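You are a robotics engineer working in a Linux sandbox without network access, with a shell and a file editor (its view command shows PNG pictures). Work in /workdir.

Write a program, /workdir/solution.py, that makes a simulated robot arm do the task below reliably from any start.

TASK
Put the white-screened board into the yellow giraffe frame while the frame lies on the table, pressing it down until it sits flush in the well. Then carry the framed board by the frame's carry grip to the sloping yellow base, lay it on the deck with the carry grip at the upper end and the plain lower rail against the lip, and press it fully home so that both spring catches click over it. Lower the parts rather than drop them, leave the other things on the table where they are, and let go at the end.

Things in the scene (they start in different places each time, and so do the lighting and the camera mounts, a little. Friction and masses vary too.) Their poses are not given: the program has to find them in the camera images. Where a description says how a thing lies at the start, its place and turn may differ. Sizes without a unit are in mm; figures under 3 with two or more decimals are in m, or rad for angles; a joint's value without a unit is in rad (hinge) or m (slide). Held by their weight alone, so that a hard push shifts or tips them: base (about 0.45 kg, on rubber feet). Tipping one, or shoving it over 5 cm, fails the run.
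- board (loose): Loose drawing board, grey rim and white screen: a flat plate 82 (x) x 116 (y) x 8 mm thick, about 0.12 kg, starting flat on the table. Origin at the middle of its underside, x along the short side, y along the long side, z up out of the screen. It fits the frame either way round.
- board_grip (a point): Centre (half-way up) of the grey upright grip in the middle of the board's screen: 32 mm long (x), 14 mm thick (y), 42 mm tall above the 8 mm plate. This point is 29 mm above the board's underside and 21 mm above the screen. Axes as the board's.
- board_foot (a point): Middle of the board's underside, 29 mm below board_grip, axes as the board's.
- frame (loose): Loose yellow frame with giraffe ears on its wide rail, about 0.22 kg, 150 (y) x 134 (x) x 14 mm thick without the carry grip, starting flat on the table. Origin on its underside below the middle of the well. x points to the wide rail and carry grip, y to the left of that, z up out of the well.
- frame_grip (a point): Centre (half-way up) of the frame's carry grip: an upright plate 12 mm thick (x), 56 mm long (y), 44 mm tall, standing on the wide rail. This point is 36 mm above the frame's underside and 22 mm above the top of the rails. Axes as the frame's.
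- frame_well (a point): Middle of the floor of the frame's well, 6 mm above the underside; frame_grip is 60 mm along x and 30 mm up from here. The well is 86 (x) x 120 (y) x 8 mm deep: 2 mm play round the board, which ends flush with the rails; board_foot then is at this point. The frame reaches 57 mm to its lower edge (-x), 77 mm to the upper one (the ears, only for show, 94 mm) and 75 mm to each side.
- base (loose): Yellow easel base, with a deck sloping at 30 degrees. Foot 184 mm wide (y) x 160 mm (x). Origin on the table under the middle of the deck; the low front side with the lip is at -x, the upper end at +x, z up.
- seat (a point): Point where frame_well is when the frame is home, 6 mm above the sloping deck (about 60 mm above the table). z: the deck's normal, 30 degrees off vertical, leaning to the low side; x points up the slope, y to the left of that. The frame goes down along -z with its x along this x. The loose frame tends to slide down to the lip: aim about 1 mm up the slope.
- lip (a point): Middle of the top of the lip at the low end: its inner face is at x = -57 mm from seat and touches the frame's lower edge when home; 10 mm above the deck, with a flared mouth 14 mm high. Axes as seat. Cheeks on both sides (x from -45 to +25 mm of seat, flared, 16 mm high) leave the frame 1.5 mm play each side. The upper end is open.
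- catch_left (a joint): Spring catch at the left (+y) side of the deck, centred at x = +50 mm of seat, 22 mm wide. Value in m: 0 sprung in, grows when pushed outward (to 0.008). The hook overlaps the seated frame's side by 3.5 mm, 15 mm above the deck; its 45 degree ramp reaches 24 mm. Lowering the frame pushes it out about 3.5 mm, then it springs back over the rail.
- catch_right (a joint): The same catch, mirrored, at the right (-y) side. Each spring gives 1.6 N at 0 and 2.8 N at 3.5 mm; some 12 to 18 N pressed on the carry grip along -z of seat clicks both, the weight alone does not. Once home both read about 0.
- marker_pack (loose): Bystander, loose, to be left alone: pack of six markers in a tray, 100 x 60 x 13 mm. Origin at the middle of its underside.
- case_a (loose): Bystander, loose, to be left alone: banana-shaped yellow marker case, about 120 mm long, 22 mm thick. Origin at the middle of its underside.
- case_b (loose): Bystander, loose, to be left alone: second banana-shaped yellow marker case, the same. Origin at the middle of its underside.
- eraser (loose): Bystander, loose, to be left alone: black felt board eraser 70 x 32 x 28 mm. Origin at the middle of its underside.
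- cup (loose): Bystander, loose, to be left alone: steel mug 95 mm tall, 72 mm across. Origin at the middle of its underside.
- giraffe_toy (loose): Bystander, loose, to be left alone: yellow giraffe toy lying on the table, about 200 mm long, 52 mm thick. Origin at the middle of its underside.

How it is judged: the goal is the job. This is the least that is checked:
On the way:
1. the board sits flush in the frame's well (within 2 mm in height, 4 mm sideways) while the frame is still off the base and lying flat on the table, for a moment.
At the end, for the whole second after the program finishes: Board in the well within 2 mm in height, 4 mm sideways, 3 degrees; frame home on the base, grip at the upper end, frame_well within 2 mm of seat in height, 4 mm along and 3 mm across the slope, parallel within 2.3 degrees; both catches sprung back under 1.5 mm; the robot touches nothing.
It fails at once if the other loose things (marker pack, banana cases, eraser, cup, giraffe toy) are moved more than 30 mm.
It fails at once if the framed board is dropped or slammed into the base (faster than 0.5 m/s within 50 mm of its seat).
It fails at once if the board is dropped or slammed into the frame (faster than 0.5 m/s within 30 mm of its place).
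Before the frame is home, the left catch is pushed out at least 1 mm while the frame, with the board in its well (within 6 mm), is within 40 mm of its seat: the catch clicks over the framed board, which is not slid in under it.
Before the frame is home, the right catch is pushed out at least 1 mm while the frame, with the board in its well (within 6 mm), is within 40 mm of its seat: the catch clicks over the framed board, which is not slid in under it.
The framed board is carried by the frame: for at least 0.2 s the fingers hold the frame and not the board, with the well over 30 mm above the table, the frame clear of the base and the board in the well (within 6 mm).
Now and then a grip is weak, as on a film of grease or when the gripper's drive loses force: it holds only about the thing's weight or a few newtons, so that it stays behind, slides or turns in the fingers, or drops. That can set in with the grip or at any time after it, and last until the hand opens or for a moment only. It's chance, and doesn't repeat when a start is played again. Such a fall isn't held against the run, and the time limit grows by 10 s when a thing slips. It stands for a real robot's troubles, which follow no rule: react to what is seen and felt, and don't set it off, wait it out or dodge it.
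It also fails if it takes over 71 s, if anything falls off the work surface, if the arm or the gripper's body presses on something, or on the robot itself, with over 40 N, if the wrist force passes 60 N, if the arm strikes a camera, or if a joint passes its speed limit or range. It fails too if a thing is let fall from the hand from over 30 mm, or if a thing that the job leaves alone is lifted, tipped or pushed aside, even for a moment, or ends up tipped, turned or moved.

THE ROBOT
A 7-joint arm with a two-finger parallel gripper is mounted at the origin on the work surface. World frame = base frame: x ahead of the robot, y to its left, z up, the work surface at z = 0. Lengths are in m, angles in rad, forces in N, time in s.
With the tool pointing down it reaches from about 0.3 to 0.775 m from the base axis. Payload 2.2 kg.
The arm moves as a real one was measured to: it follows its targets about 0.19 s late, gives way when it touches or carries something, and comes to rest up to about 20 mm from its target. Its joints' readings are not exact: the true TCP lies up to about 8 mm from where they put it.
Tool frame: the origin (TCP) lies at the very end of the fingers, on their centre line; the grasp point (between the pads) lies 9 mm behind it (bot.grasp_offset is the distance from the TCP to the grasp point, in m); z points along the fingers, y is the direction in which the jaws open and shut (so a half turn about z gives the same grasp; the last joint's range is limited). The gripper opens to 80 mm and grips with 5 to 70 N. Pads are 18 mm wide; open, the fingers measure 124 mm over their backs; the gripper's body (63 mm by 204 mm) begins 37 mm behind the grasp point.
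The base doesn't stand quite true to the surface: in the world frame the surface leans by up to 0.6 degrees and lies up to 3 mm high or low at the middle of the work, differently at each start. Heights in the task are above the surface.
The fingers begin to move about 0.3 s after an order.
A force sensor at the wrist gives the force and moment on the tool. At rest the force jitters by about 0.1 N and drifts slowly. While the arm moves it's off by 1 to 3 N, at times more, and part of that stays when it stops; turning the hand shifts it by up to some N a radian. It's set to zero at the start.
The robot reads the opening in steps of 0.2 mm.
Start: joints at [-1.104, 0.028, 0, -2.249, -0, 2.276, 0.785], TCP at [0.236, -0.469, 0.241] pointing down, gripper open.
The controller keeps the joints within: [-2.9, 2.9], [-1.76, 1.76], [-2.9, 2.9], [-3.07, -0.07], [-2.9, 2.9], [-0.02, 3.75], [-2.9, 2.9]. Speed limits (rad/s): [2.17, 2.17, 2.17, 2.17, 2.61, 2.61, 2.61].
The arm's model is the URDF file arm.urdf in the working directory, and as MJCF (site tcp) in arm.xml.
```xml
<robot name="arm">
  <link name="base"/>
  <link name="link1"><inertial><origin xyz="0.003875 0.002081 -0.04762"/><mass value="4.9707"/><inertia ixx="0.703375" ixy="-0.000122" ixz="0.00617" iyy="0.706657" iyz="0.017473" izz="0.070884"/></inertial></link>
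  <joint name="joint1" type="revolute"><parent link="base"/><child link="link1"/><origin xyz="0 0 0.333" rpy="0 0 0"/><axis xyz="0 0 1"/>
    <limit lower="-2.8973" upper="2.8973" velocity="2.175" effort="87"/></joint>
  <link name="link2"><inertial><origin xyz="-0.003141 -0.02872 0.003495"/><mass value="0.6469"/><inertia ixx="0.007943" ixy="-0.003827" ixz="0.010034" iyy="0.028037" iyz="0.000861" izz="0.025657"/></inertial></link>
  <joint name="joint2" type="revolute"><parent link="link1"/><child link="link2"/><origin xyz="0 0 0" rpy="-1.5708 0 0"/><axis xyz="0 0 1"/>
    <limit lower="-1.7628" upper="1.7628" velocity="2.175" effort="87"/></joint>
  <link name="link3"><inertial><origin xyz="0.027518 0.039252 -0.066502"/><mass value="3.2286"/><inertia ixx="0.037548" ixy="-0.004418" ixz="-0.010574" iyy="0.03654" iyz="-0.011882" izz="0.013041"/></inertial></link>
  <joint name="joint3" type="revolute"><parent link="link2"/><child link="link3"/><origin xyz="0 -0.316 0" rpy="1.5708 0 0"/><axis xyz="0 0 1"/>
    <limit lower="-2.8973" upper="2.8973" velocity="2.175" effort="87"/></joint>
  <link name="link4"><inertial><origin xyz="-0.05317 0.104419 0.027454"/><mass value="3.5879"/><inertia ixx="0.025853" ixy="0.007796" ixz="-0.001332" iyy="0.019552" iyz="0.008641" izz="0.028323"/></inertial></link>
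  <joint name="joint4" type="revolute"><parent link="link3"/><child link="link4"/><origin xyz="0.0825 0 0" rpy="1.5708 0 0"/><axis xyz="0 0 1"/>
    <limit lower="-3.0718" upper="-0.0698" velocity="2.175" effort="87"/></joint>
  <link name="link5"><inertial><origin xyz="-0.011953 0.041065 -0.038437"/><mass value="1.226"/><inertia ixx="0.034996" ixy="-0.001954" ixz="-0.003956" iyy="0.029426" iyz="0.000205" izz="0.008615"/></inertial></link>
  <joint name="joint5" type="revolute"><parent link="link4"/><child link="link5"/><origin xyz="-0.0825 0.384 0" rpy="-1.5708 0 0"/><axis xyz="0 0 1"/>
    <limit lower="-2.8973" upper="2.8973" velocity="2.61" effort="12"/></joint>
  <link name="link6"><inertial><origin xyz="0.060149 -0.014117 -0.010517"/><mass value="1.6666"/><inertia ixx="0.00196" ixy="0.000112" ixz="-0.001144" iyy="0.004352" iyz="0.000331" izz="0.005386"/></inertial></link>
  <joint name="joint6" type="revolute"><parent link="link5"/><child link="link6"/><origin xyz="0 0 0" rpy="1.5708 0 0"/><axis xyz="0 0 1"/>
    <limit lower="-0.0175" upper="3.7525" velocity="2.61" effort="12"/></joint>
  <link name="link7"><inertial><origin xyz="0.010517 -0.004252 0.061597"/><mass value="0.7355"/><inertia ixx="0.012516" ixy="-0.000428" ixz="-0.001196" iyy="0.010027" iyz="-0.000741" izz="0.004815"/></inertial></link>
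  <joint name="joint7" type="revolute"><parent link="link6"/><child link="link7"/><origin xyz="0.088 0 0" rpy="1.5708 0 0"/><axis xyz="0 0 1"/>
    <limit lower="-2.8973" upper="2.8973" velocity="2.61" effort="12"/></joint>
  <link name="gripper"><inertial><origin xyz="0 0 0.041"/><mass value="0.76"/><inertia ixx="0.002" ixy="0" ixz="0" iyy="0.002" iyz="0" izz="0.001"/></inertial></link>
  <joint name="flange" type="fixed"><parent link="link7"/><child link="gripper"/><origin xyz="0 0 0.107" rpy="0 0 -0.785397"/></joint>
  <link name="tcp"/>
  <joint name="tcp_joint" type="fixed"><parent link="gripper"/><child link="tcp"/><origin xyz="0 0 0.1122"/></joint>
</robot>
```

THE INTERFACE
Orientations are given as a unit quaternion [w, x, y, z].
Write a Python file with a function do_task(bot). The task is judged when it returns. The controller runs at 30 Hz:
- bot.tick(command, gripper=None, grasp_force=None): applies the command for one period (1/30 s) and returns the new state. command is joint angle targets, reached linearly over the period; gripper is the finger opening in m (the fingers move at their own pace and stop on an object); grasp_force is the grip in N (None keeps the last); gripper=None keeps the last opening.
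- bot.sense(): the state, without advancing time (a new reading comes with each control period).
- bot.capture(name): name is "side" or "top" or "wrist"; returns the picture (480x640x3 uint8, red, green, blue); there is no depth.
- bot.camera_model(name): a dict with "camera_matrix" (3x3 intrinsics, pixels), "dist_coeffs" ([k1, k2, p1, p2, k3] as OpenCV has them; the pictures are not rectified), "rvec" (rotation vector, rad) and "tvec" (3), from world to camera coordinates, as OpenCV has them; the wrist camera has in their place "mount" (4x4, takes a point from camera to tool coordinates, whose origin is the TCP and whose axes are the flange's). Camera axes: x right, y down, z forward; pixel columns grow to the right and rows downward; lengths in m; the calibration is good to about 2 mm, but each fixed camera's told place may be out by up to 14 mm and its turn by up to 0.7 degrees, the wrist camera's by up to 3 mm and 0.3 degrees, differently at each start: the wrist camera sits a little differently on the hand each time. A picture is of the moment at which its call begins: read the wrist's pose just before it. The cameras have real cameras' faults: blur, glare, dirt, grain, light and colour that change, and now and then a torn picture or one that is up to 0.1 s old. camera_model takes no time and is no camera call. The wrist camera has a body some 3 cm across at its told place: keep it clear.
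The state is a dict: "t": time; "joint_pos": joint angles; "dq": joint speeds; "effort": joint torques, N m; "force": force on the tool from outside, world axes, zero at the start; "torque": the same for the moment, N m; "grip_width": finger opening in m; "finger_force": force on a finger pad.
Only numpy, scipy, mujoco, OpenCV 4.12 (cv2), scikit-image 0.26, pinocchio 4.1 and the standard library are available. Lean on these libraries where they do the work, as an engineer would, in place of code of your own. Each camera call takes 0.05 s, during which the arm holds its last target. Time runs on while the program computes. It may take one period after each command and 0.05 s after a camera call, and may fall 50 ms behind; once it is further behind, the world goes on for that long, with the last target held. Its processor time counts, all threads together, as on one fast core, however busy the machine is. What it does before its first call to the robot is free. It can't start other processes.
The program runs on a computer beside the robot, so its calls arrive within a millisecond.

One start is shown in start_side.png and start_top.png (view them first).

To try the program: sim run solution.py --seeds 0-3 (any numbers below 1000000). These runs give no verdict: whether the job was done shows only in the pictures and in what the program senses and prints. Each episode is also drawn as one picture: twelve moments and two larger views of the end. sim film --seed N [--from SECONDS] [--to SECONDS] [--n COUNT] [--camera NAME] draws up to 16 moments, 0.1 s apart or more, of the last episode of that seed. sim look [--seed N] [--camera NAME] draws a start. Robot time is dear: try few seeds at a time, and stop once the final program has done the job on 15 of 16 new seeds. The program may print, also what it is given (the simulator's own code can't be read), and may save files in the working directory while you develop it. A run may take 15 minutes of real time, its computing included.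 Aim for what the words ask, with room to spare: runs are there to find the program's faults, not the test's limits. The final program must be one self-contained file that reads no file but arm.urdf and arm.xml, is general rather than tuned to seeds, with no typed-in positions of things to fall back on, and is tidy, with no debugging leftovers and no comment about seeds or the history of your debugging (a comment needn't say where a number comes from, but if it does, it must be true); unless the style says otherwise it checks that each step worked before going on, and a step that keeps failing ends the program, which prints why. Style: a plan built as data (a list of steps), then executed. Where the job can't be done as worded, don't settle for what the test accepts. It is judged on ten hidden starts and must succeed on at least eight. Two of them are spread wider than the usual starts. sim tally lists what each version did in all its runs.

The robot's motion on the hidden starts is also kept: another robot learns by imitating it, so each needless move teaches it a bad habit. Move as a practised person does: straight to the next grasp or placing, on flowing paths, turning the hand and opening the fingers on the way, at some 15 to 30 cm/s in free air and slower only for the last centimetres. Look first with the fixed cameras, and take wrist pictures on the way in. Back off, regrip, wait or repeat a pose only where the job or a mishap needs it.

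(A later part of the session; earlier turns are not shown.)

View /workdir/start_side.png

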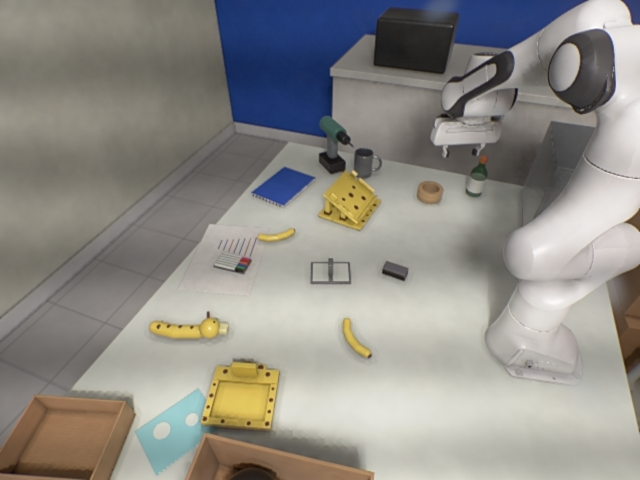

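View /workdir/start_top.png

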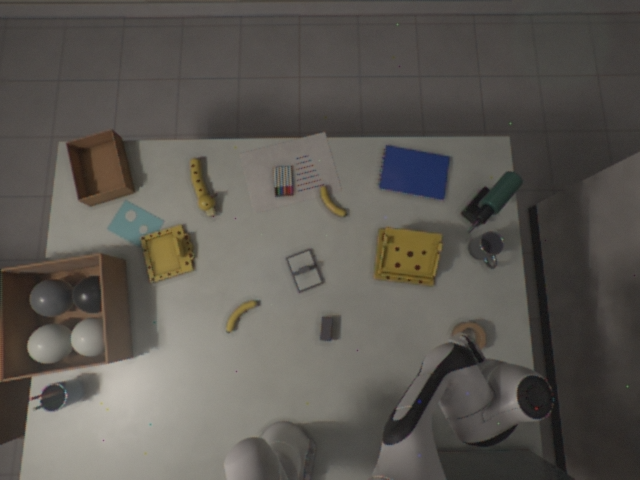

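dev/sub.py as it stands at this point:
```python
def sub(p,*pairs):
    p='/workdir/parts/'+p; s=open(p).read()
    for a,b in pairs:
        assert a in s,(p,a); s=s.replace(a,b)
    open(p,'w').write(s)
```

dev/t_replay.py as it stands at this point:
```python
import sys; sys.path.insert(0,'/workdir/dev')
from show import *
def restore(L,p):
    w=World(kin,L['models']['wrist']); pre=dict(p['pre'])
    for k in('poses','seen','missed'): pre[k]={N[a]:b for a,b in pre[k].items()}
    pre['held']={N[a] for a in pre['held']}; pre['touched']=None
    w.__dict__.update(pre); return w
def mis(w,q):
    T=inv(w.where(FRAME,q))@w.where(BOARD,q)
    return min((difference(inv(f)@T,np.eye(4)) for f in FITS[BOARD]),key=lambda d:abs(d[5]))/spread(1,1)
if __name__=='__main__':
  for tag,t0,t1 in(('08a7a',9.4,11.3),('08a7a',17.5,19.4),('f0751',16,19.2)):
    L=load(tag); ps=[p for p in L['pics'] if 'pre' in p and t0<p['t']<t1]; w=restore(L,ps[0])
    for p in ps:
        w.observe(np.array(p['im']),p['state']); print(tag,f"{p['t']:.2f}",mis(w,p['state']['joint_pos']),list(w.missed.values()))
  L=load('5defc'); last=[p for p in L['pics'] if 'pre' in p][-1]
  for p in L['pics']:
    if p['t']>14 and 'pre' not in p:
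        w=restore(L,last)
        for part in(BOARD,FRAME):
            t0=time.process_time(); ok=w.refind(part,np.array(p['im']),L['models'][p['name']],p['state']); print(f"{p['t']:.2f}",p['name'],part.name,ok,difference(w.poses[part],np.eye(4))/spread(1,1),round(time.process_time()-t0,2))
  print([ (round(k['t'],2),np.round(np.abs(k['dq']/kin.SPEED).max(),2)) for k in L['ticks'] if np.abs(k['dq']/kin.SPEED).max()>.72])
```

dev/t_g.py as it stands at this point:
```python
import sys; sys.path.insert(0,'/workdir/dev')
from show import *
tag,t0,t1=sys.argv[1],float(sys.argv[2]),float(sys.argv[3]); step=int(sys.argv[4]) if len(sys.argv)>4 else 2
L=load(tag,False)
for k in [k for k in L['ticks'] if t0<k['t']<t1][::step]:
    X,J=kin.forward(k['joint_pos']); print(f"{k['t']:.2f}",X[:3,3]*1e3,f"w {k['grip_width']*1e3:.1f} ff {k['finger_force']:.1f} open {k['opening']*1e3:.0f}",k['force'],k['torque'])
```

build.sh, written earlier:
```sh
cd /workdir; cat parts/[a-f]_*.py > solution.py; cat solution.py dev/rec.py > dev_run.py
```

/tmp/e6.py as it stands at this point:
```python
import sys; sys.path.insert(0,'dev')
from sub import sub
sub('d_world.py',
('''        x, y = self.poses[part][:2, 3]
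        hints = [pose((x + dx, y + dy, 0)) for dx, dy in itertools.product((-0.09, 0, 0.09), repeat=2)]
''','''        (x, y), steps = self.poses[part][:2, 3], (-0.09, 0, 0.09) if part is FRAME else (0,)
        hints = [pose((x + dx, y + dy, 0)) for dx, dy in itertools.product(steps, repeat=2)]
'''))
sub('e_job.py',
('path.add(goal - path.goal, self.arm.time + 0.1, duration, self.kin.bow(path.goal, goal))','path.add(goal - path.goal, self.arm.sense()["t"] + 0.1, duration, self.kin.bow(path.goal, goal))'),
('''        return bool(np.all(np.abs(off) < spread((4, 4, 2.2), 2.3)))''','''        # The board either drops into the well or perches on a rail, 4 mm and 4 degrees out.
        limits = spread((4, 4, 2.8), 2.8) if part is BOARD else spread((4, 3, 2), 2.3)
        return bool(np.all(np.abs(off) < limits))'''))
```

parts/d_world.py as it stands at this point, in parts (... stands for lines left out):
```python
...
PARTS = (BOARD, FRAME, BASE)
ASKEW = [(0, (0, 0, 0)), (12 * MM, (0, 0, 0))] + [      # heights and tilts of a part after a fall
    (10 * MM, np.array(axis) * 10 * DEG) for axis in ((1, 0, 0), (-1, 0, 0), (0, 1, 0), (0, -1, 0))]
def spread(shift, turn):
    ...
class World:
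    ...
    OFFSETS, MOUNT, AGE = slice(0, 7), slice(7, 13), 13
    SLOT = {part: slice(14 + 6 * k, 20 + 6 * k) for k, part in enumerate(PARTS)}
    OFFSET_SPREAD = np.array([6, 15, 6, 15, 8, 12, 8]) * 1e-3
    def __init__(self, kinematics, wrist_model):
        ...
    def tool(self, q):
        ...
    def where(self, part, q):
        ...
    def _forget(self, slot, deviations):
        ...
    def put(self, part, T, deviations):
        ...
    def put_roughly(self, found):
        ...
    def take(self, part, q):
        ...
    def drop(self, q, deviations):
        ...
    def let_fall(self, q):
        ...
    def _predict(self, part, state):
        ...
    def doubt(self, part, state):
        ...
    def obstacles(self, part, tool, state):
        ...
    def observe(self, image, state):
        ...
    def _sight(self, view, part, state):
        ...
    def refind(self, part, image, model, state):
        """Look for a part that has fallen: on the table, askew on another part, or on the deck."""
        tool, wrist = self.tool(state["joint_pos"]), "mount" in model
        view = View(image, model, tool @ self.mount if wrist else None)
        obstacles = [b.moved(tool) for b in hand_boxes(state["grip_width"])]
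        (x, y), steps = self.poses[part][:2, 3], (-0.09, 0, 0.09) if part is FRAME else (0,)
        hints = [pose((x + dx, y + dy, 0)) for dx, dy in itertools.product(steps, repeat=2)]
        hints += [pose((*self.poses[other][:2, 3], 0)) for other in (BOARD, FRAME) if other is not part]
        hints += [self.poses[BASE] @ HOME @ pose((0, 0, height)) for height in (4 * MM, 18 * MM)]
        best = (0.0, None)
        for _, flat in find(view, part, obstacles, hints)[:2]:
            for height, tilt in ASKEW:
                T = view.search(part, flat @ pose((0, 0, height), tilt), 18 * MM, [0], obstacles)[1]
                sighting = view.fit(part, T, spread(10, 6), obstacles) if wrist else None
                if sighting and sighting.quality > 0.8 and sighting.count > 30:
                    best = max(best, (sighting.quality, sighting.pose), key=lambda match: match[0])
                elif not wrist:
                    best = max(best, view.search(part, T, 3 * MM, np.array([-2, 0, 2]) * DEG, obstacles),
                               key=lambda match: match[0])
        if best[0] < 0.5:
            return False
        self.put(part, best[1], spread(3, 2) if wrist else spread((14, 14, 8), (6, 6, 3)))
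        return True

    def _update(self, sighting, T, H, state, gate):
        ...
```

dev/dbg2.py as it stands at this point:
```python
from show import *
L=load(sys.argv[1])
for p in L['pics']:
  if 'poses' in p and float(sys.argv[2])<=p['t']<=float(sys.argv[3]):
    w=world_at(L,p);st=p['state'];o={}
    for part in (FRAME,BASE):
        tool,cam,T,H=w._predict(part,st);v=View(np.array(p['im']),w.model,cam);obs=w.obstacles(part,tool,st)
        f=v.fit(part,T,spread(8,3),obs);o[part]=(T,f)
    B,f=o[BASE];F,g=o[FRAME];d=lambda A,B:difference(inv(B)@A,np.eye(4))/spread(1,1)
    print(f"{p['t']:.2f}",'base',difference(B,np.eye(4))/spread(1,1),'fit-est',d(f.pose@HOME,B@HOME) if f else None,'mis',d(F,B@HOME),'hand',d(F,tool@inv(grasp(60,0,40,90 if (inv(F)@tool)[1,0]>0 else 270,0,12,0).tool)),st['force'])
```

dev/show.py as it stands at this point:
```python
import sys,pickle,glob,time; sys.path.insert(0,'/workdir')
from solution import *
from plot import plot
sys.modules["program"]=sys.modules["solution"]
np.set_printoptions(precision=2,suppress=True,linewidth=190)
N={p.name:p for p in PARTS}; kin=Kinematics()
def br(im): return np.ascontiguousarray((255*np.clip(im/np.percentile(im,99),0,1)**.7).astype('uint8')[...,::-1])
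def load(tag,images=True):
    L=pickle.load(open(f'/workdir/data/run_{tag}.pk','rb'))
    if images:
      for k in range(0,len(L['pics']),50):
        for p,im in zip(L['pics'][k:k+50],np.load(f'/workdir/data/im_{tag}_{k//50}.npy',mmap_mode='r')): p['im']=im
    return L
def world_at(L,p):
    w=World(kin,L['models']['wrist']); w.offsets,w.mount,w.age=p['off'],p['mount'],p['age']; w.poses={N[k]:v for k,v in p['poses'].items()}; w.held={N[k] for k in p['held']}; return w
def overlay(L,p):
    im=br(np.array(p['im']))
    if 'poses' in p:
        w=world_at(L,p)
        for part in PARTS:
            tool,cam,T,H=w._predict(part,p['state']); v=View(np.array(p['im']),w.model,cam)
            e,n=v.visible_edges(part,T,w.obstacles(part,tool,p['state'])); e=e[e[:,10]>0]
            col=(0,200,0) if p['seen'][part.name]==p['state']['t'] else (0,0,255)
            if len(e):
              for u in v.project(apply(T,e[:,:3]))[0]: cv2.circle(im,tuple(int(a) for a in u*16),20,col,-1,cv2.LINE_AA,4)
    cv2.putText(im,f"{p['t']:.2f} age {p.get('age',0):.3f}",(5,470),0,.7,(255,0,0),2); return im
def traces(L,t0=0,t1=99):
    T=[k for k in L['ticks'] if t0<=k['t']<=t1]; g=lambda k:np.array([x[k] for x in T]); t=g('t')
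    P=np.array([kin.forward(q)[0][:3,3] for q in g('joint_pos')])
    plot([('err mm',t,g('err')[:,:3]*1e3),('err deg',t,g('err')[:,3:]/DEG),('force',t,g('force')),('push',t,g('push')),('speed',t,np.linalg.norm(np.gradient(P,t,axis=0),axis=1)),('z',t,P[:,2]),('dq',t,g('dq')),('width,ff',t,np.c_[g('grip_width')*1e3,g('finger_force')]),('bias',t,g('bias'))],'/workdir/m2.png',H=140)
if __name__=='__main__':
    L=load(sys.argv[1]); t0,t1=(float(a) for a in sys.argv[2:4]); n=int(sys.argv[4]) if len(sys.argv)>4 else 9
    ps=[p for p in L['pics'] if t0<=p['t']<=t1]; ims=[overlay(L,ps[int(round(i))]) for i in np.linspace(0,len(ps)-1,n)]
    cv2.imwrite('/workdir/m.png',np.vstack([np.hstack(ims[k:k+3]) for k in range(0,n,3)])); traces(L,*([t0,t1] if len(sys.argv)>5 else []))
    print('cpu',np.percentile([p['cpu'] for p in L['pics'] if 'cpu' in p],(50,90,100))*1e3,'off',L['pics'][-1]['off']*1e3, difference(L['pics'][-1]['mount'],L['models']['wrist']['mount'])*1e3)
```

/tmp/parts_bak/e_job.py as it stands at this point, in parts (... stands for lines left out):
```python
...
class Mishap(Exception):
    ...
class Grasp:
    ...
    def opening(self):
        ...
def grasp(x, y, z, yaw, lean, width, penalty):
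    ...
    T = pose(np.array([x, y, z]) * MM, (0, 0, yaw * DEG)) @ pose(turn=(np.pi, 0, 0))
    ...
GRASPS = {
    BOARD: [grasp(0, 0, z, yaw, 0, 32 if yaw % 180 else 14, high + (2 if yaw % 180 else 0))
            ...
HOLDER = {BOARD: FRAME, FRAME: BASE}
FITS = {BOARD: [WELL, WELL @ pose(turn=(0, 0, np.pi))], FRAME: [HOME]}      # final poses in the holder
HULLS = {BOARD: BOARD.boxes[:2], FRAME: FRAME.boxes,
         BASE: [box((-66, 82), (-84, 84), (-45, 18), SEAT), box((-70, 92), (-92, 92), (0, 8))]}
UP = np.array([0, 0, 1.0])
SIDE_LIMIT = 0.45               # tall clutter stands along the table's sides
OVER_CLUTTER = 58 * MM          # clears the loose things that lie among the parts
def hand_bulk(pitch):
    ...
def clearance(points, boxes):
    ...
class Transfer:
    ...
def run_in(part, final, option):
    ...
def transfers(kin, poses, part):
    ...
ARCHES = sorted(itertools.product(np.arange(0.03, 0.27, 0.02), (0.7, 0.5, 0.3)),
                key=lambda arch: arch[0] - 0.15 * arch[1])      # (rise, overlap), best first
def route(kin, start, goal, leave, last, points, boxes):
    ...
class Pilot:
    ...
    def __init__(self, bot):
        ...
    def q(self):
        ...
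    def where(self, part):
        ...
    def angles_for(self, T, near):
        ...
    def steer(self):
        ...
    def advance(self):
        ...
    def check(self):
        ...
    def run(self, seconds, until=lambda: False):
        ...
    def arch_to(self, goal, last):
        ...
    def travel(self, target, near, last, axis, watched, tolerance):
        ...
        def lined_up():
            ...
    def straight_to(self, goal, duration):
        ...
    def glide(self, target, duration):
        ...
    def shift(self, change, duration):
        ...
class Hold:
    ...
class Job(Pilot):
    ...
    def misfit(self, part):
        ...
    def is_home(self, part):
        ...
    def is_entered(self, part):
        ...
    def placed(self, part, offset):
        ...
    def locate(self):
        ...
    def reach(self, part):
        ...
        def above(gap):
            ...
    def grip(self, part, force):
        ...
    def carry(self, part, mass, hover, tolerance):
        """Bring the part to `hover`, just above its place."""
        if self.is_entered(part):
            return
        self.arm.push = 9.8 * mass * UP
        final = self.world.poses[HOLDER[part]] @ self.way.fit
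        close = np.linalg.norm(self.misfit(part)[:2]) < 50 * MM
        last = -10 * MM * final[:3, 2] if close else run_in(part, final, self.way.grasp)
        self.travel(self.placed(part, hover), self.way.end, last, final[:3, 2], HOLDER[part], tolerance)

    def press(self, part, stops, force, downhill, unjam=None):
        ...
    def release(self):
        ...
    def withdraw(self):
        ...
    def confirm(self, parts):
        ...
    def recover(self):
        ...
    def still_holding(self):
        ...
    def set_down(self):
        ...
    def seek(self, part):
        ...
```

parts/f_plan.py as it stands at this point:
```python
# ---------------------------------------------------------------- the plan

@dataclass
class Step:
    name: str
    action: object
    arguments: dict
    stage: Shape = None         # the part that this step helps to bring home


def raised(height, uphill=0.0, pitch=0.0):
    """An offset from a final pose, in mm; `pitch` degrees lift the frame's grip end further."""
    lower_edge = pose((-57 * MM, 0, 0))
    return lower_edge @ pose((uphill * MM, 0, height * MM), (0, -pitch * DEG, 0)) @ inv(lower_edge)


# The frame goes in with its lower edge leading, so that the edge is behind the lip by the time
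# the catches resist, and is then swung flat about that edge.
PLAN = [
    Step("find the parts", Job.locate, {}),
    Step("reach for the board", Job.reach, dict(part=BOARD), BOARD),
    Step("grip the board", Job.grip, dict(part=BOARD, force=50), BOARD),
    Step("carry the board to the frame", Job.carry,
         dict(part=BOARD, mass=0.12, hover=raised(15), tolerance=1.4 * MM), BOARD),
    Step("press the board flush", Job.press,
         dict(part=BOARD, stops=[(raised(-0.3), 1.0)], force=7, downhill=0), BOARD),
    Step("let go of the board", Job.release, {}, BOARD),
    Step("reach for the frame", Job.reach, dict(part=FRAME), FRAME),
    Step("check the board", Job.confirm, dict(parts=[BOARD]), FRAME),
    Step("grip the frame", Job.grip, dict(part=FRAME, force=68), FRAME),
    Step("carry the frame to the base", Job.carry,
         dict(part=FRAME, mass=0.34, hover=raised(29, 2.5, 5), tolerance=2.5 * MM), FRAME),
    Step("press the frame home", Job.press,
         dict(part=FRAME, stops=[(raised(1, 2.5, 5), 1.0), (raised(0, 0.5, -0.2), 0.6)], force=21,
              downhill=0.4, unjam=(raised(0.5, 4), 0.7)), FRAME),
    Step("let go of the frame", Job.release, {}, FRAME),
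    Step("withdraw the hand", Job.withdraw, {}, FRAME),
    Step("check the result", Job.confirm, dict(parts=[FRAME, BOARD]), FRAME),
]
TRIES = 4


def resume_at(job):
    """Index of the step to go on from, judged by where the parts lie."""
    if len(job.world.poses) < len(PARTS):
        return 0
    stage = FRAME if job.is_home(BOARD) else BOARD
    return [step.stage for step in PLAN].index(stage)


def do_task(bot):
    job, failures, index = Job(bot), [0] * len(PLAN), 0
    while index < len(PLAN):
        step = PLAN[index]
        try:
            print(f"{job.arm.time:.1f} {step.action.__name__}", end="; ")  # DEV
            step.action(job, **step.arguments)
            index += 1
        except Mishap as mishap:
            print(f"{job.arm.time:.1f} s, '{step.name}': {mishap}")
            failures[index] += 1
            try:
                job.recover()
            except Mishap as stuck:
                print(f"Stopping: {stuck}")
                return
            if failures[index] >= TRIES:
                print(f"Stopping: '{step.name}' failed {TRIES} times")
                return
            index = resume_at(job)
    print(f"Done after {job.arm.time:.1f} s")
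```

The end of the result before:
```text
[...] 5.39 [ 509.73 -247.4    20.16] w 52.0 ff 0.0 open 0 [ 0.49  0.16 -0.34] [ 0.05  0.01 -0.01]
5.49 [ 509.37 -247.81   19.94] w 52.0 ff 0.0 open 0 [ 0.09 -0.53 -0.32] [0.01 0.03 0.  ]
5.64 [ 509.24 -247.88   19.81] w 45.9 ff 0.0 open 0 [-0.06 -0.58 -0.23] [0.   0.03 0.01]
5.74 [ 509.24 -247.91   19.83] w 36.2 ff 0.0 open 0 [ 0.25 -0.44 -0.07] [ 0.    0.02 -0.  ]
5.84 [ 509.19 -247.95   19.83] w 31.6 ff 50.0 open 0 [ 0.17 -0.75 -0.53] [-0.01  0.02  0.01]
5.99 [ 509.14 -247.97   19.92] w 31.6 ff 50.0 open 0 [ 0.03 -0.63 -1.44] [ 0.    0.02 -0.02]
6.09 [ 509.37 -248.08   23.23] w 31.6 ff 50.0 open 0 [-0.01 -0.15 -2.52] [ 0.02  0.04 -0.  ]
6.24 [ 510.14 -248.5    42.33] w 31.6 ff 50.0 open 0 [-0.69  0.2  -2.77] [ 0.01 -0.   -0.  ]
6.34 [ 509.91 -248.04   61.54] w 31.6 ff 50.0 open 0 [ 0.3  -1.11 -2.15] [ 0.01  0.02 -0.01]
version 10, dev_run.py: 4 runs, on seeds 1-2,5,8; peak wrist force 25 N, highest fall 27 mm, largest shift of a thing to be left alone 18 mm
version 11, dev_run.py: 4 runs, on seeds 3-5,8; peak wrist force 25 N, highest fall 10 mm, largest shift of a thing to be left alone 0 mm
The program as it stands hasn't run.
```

```bash
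cd /workdir && cat > /tmp/e7.py <<'E'
import sys; sys.path.insert(0,'dev')
from sub import sub
sub('d_world.py',
('''        hints += [pose((*self.poses[other][:2, 3], 0)) for other in (BOARD, FRAME) if other is not part]
        hints += [self.poses[BASE] @ HOME @ pose((0, 0, height)) for height in (4 * MM, 18 * MM)]
''','''        hints += [self.poses[BOARD] @ inv(WELL) if part is FRAME else self.poses[FRAME] @ WELL]
        hints += [self.poses[BASE] @ HOME @ pose(np.array([0, side, height]) * MM)
                  for side, height in ((0, 4), (0, 18), (-60, 20), (60, 20))]
'''))
E
python /tmp/e7.py; sh dev/build.sh
cat > dev/t_refind.py <<'E'
from t_replay import *
L=load(sys.argv[1]); out=[]
for i,p in enumerate(L['pics']):
    if 'pre' in p: last=p
    elif p['t']>3:
        w=restore(L,last); im=br(np.array(p['im']))
        for part in(BOARD,FRAME):
            t0=time.process_time(); ok=w.refind(part,np.array(p['im']),L['models'][p['name']],p['state']); print(f"{p['t']:.2f}",p['name'],part.name,ok,difference(inv(w.poses[BASE]@HOME)@w.poses[part],np.eye(4))/spread(1,1),round(time.process_time()-t0,2))
            if p['name']=='wrist':
                v=View(np.array(p['im']),w.model,w.tool(p['state']['joint_pos'])@w.mount)
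                for u in v.project(apply(w.poses[part],part.edges[part.edges[:,10]>0,:3]))[0]: cv2.circle(im,tuple(int(a) for a in u),1,(0,255,0) if ok else (0,0,255),-1)
        if p['name']=='wrist': out.append(im)
cv2.imwrite('/workdir/m.png',np.hstack(out[:3]))
E
cd dev; python t_refind.py 5defc
```

View /workdir/m.png

```text
16.94 wrist board True [-8.52 71.07 22.7   9.29 -5.17  6.77] 0.87
16.94 wrist frame True [-6.72 73.98 16.76  9.53 -5.14  6.75] 1.49
17.48 wrist board True [-8.31 70.93 23.09  9.17 -5.45  6.79] 0.82
17.48 wrist frame True [-6.44 73.79 17.32  9.48 -5.42  6.68] 1.5
20.23 wrist board True [ -16.9    73.38   16.94    6.83   14.68 -172.73] 0.87
20.23 wrist frame True [-15.13  76.21  11.3    9.8   -4.61   6.54] 1.52
20.77 wrist board True [-16.76  73.54  17.06   9.56  -4.63   6.53] 0.85
20.77 wrist frame True [-15.07  76.43  11.31   9.95  -4.56   6.47] 1.51
21.97 top board True [ -25.01   80.07  -41.66  -44.22    4.08 -164.55] 0.75
21.97 top frame False [-46.25  91.92 -36.24   0.27  30.1    0.39] 1.46
22.44 top board True [ -25.01   80.07  -41.66  -44.22    4.08 -164.55] 0.73
22.44 top frame False [-46.25  91.92 -36.24   0.27  30.1    0.39] 1.47
27.98 top board True [ 6.45 72.58 29.48  9.96  1.    7.48] 0.85
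27.98 top frame True [12.45 72.49 34.41 10.58 -8.96  6.59] 1.66
29.30 side board True [   5.38   81.35   31.04   -1.51   14.99 -171.87] 0.82
29.30 side frame True [-7.44 83.32 25.67  9.83  1.82 -1.99] 1.56
```

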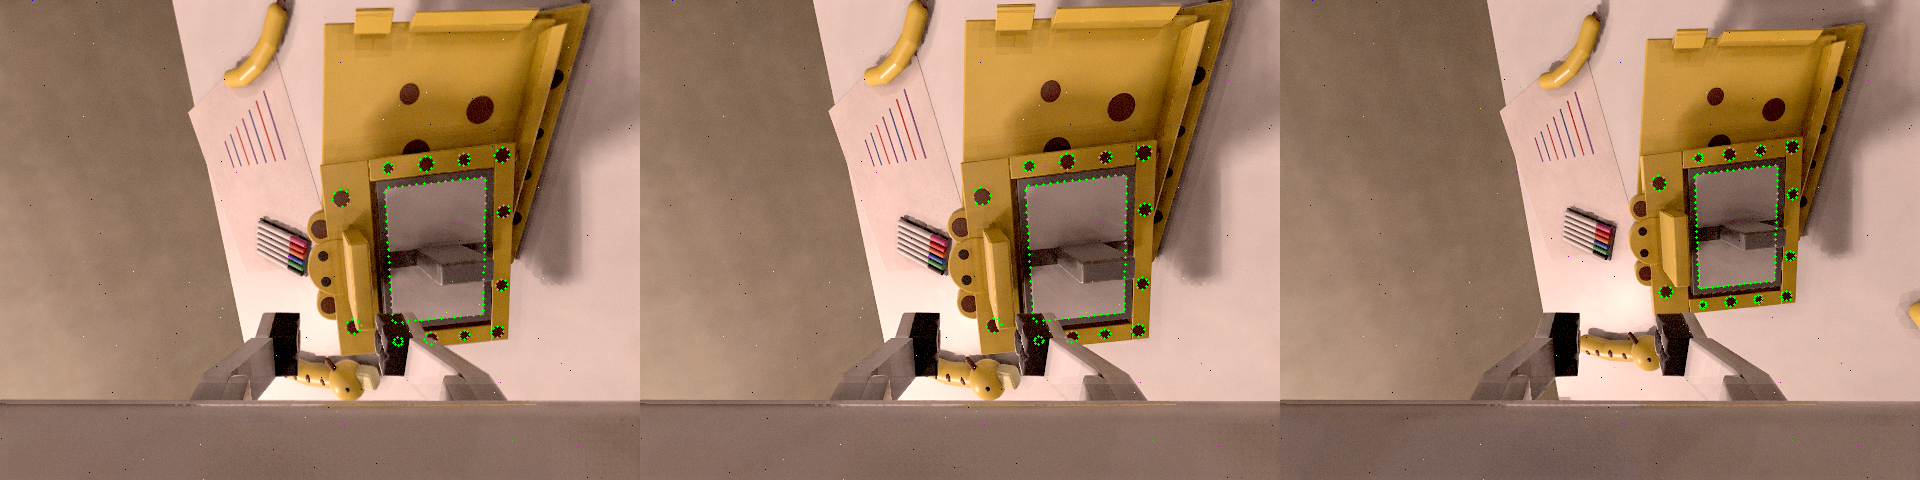

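```bash
cd /workdir && cat > /tmp/e8.py <<'E'
import sys; sys.path.insert(0,'dev')
from sub import sub
sub('e_job.py',('[:2]) < 50 * MM\n','[:2]) < 100 * MM\n'))
sub('f_plan.py',('''    stage = FRAME if job.is_home(BOARD) else BOARD
''','''    # A board seen only roughly, at about its place, gets a close look on the way to the frame.
    likely = job.world.doubt(BOARD, job.arm.state) > 5 * MM and np.abs(job.misfit(BOARD)[:3]).max() < 25 * MM
    stage = FRAME if likely or job.is_home(BOARD) else BOARD
'''))
E
python /tmp/e8.py; sh dev/build.sh
echo '{"5defc":{"part":"frame","after":1.4,"kind":"open"},"afcb0":{"part":"frame","after":0.9,"kind":"open"},"0637d":{"part":"board","after":0.9,"kind":"open"}}' > FAULT
sim run dev_run.py --seeds 3,5,6
```

```text
seed 3: ran (26.11 s, 2.24 s of it while the program computed)
  peaks (forces smoothed over 0.04 s; joint_speed as a share of its limit): {'wrist_N': 23.28, 'joint_speed': 0.78}
  printed:
    0.0 locate; 0.0 reach; 3.7 grip; 4.3 carry; 4.5 s, 'carry the board to the frame': the grip on the board went weak
    [fault 5.3] 8.7 reach; 10.9 grip; 11.5 carry; 13.2 press; 14.7 release; 15.1 reach; 17.1 confirm; 17.08 board [-0.14 -0.58 -0.3  -0.27  0.17 -0.05] 0
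    17.1 grip; 17.7 carry; 21.9 press; 23.5 release; 23.9 withdraw; 24.7 confirm; 24.73 frame [ 0.21 -0.44 -0.73  0.4   0.25 -0.07] 0
    24.73 board [-2.02 -1.9  -0.14 -0.15 -0.   -0.03] 0
    Done after 24.7 s
    log 0637d
seed 5: ran (22.97 s, 0.55 s of it while the program computed)
  peaks (forces smoothed over 0.04 s; joint_speed as a share of its limit): {'wrist_N': 23.9, 'joint_speed': 0.5}
  printed:
    0.0 locate; 0.0 reach; 4.0 grip; 4.5 carry; 8.2 press; 9.8 release; 10.2 reach; 11.7 confirm; 11.65 board [ 0.48 -0.3   0.08  0.04 -0.01  0.01] 0
    11.7 grip; 12.2 carry; 12.4 s, 'carry the frame to the base': the grip on the frame went weak
    13.6 reach; [fault 13.7] 13.7 confirm; 13.73 board [ 1.08 -0.38  1.02  0.34 -0.74 -0.19] 0
    13.7 grip; 14.3 carry; 14.4 s, 'carry the frame to the base': the grip on the frame went weak
    15.1 reach; 15.2 confirm; 15.20 board [ 0.31 -0.36 -0.6  -0.23  0.36  0.15] 0
    15.2 grip; 15.8 carry; 18.4 press; 20.4 release; 20.9 withdraw; 21.7 confirm; 21.67 frame [-0.16 -0.08 -0.02 -0.26  0.12  0.1 ] 0
    21.67 board [-1.75 -0.27  0.32 -0.16 -0.22  0.04] 0
    Done after 21.7 s
    log 5defc
seed 6: ran (23.02 s, 0.55 s of it while the program computed)
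  peaks (forces smoothed over 0.04 s; joint_speed as a share of its limit): {'wrist_N': 20.26, 'joint_speed': 0.79}
  printed:
    0.0 locate; 0.0 reach; 3.1 grip; 3.7 carry; 6.2 press; 7.8 release; 8.2 reach; 10.4 confirm; 10.42 board [ 0.19  0.3  -0.26  0.29  0.   -0.01] 0
    10.4 grip; 11.0 carry; [fault 12.0] 12.4 s, 'carry the frame to the base': the frame came out of the fingers
    12.8 reach; 13.9 confirm; 13.95 board [ 1.53 -1.55 -0.02  0.04 -0.14 -0.48] 0
    13.9 grip; 14.6 carry; 18.9 press; 20.5 release; 20.9 withdraw; 21.7 confirm; 21.72 frame [-0.28  0.64 -0.69 -0.54  0.12  0.16] 0
    21.72 board [-2.59  2.36 -0.61  0.16  0.48  0.12] 0
    Done after 21.7 s
    log afcb0
seed 3 drawn, picture: /workdir/pics/film_41_3.png
seed 5 drawn, picture: /workdir/pics/film_41_5.png
seed 6 drawn, picture: /workdir/pics/film_41_6.png
3 run
```

```bash
cd /workdir && python dev/t_g.py 5defc 12.1 16.2 3; python dev/t_g.py 0637d 4.2 9 3; python dev/show.py 0637d 4.2 9.2 9 z
```

View /workdir/m.png

```text
12.13 [594.28 379.45  34.18] w 17.9 ff 0.0 open 0 [ 0.74 -0.21  0.39] [ 0.   -0.05 -0.02]
12.23 [594.3  379.42  34.16] w 11.6 ff 68.0 open 0 [-0.01 -0.73  1.01] [-0.1  -0.07 -0.02]
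12.38 [594.35 379.48  34.32] w 11.6 ff 68.0 open 0 [ 0.79 -0.21 -2.62] [ 0.07 -0.22 -0.03]
12.48 [595.14 380.03  37.58] w 11.6 ff 68.0 open 0 [ 0.75  0.23 -4.17] [ 0.02 -0.17  0.01]
12.63 [595.87 380.6   43.07] w 11.6 ff 68.0 open 0 [ 0.62 -0.36 -1.84] [ 0.06 -0.22  0.  ]
12.73 [595.17 380.06  40.21] w 11.6 ff 68.0 open 0 [ 0.19  0.36 -2.9 ] [ 0.05 -0.13 -0.01]
12.88 [595.05 379.94  36.74] w 11.6 ff 68.0 open 0 [ 0.62  0.05 -2.63] [ 0.07 -0.22 -0.01]
12.98 [594.96 379.89  36.42] w 11.6 ff 68.0 open 0 [-0.25 -0.13 -0.28] [ 0.04 -0.02 -0.02]
13.13 [594.97 379.92  36.46] w 11.6 ff 68.0 open 32 [-0.35 -0.21 -0.18] [ 0.03  0.01 -0.02]
13.23 [594.96 379.89  36.44] w 11.6 ff 68.0 open 32 [-0.23 -0.05 -0.77] [ 0.05 -0.04 -0.01]
13.33 [594.98 379.9   36.46] w 11.6 ff 68.0 open 32 [ 0.12 -0.08 -0.65] [ 0.05 -0.04 -0.03]
13.48 [594.98 379.88  36.44] w 22.4 ff 0.0 open 32 [ 0.34 -0.23 -0.14] [-0.01 -0.01 -0.01]
13.58 [594.97 379.91  36.46] w 30.4 ff 0.0 open 32 [ 0.3  -0.17 -0.12] [ 0.01 -0.03 -0.  ]
13.73 [594.98 379.9   36.44] w 32.0 ff 0.0 open 32 [ 0.28 -0.39 -0.02] [-0.   -0.01  0.  ]
13.83 [594.6  379.82  35.77] w 32.0 ff 0.0 open 0 [ 0.44 -0.35  0.25] [ 0.01 -0.04 -0.02]
13.98 [593.23 379.56  33.21] w 32.0 ff 0.0 open 0 [ 0.38 -0.23 -0.  ] [ 0.03 -0.02 -0.01]
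14.08 [593.28 379.37  33.09] w 29.8 ff 0.0 open 0 [ 0.24 -0.24  0.03] [ 0.02 -0.06 -0.02]
14.18 [593.37 379.4   33.21] w 21.1 ff 0.0 open 0 [ 0.2  -0.02  0.21] [ 0.02 -0.05 -0.01]
14.28 [593.38 379.4   33.23] w 11.7 ff 64.5 open 0 [-1.35 -1.87  5.43] [-0.24  0.13 -0.09]
14.43 [593.36 379.43  33.24] w 11.6 ff 5.0 open 0 [ 0.07 -0.49 -0.08] [-0.01 -0.15 -0.03]
14.53 [593.64 379.67  34.12] w 11.6 ff 68.0 open 32 [-0.07  0.18 -2.35] [ 0.07 -0.15 -0.02]
14.63 [593.75 379.75  34.4 ] w 11.6 ff 68.0 open 32 [ 0.4  -0.07 -2.59] [ 0.05 -0.14 -0.01]
14.73 [593.33 379.5   33.27] w 11.6 ff 68.0 open 32 [-2.21 -0.94  5.5 ] [-0.12  0.33 -0.02]
14.88 [593.36 379.53  33.28] w 16.3 ff 0.0 open 32 [ 0.13 -0.23  0.57] [ 0.04 -0.02 -0.01]
14.98 [593.35 379.53  33.29] w 25.7 ff 0.0 open 32 [ 0.28 -0.07  0.41] [ 0.03 -0.02 -0.02]
15.13 [593.38 379.5   33.29] w 31.8 ff 0.0 open 32 [ 0.09 -0.22  0.66] [ 0.03 -0.02 -0.01]
15.23 [593.38 379.51  33.29] w 32.0 ff 0.0 open 0 [-0.1  -0.17  0.45] [ 0.04 -0.02 -0.01]
15.38 [593.34 379.6   33.37] w 32.0 ff 0.0 open 0 [ 0.08 -0.22 -0.03] [ 0.02 -0.02  0.  ]
15.48 [592.99 379.64  33.51] w 32.0 ff 0.0 open 0 [-0.11  0.03 -0.03] [0.02 0.   0.01]
15.58 [592.62 379.64  33.68] w 27.2 ff 0.0 open 0 [ 0.08 -0.18 -0.24] [ 0.03 -0.01 -0.02]
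15.68 [592.61 379.63  33.77] w 17.9 ff 0.0 open 0 [ 0.27 -0.41 -0.43] [-0.01 -0.03 -0.01]
15.78 [592.59 379.62  33.74] w 11.6 ff 68.0 open 0 [-0.11 -0.92  0.22] [-0.08 -0.13 -0.02]
15.93 [592.64 379.68  33.97] w 11.6 ff 68.0 open 0 [-0.34 -0.24 -3.39] [ 0.02 -0.08 -0.01]
16.03 [593.09 380.13  37.57] w 11.6 ff 68.0 open 0 [-0.07  0.04 -4.46] [ 0.07 -0.17 -0.02]
16.18 [593.46 380.81  56.1 ] w 11.6 ff 68.0 open 0 [ 0.32 -0.81 -4.88] [ 0.09 -0.2  -0.03]
4.22 [581.73 -99.62  26.07] w 16.7 ff 1.3 open 0 [ 1.19  0.9  -0.36] [ 0.3  -0.24  0.  ]
4.38 [581.77 -99.6   26.1 ] w 13.8 ff 50.0 open 0 [-0.17 -0.43  0.05] [ 0.03 -0.02 -0.01]
4.47 [581.88 -99.58  26.61] w 13.8 ff 28.1 open 0 [-0.39  0.25 -2.22] [ 0.04  0.04 -0.01]
4.62 [582.7  -99.76  35.26] w 13.9 ff 4.9 open 0 [-0.66  0.17  0.7 ] [0.01 0.05 0.  ]
4.72 [582.82 -99.79  36.23] w 13.9 ff 4.9 open 0 [0.12 0.44 0.09] [ 0.08 -0.03 -0.  ]
4.88 [582.64 -99.41  31.7 ] w 13.9 ff 4.9 open 0 [ 0.58  0.99 -0.37] [ 0.08 -0.06 -0.  ]
4.97 [582.36 -99.21  28.32] w 13.9 ff 4.9 open 0 [-0.18  0.38 -0.5 ] [ 0.1  -0.06  0.01]
5.12 [581.81 -99.11  26.29] w 13.9 ff 4.9 open 0 [ 0.83 -0.14 -0.01] [ 0.09 -0.09 -0.01]
5.22 [581.68 -99.12  26.07] w 13.9 ff 4.9 open 34 [ 0.14  0.06 -0.33] [ 0.08 -0.02  0.  ]
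5.33 [581.69 -99.1   26.08] w 13.9 ff 4.9 open 34 [ 0.3   0.1  -0.53] [ 0.08 -0.04  0.  ]
5.42 [581.68 -99.08  26.07] w 13.9 ff 4.9 open 34 [ 0.13  0.17 -0.54] [ 0.08 -0.03 -0.  ]
5.58 [581.71 -99.08  26.09] w 24.8 ff 0.0 open 34 [ 0.15 -0.11 -0.5 ] [ 0.04  0.04 -0.01]
5.67 [581.69 -99.08  26.08] w 32.5 ff 0.0 open 34 [ 0.44 -0.18 -0.41] [ 0.05  0.02 -0.  ]
5.83 [581.69 -99.08  26.07] w 34.0 ff 0.0 open 34 [ 0.35  0.04 -0.5 ] [ 0.04  0.02 -0.01]
5.92 [581.7  -99.07  26.07] w 34.0 ff 0.0 open 34 [ 0.15 -0.06 -0.54] [ 0.04  0.02 -0.01]
6.08 [581.71 -99.07  26.09] w 34.0 ff 0.0 open 34 [ 0.25 -0.17 -0.34] [0.04 0.02 0.  ]
6.17 [581.7  -99.07  26.82] w 34.0 ff 0.0 open 34 [-0.16 -0.64 -1.66] [ 0.04  0.03 -0.  ]
6.33 [582.18 -99.23  43.39] w 34.0 ff 0.0 open 34 [-1.07  0.04 -1.16] [ 0.03  0.   -0.  ]
6.42 [582.17 -99.29  61.57] w 34.0 ff 0.0 open 34 [ 0.66 -0.34 -1.97] [ 0.02  0.02 -0.01]
6.58 [581.52 -99.26  87.73] w 34.0 ff 0.0 open 34 [-0.21  0.12  1.77] [0.04 0.01 0.  ]
6.67 [580.95 -99.17  95.14] w 34.0 ff 0.0 open 34 [-0.19  0.42  0.27] [0.03 0.04 0.  ]
7.53 [580.44 -99.08  96.11] w 34.0 ff 0.0 open 34 [-0.13 -0.44 -0.54] [ 0.03  0.02 -0.01]
7.68 [580.83 -99.18  97.24] w 34.0 ff 0.0 open 34 [-0.64 -0.37 -1.18] [0.04 0.03 0.01]
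7.78 [581.4  -99.25 103.81] w 34.0 ff 0.0 open 34 [-1.   -1.34 -1.66] [ 0.04  0.02 -0.  ]
7.93 [581.81 -99.14 130.55] w 34.0 ff 0.0 open 34 [-1.44  0.73 -0.03] [ 0.06 -0.01 -0.01]
8.03 [581.57 -99.09 154.72] w 34.0 ff 0.0 open 34 [-0.55 -1.   -0.73] [ 0.04  0.02 -0.01]
8.18 [581.46 -99.14 193.86] w 34.0 ff 0.0 open 34 [-0.54 -1.47 -0.55] [ 0.05 -0.02 -0.01]
8.28 [581.1  -99.14 219.02] w 34.0 ff 0.0 open 34 [-0.93  0.32  1.27] [0.04 0.01 0.01]
8.43 [580.37 -98.96 246.95] w 34.0 ff 0.0 open 34 [ 0.29 -1.03  1.91] [ 0.04  0.02 -0.02]
8.53 [580.19 -98.99 254.66] w 34.0 ff 0.0 open 34 [ 0.07 -0.5   0.19] [0.05 0.03 0.01]
8.68 [580.49 -99.04 256.22] w 34.0 ff 0.0 open 34 [-0.02  0.17 -0.69] [0.04 0.03 0.  ]
cpu [11.99 19.33 28.94] off [ -6.3    6.87   4.8   -4.65   7.71 -13.71 -12.42] [-0.74 -1.07 -1.44 -2.17  3.46 -1.93]
```

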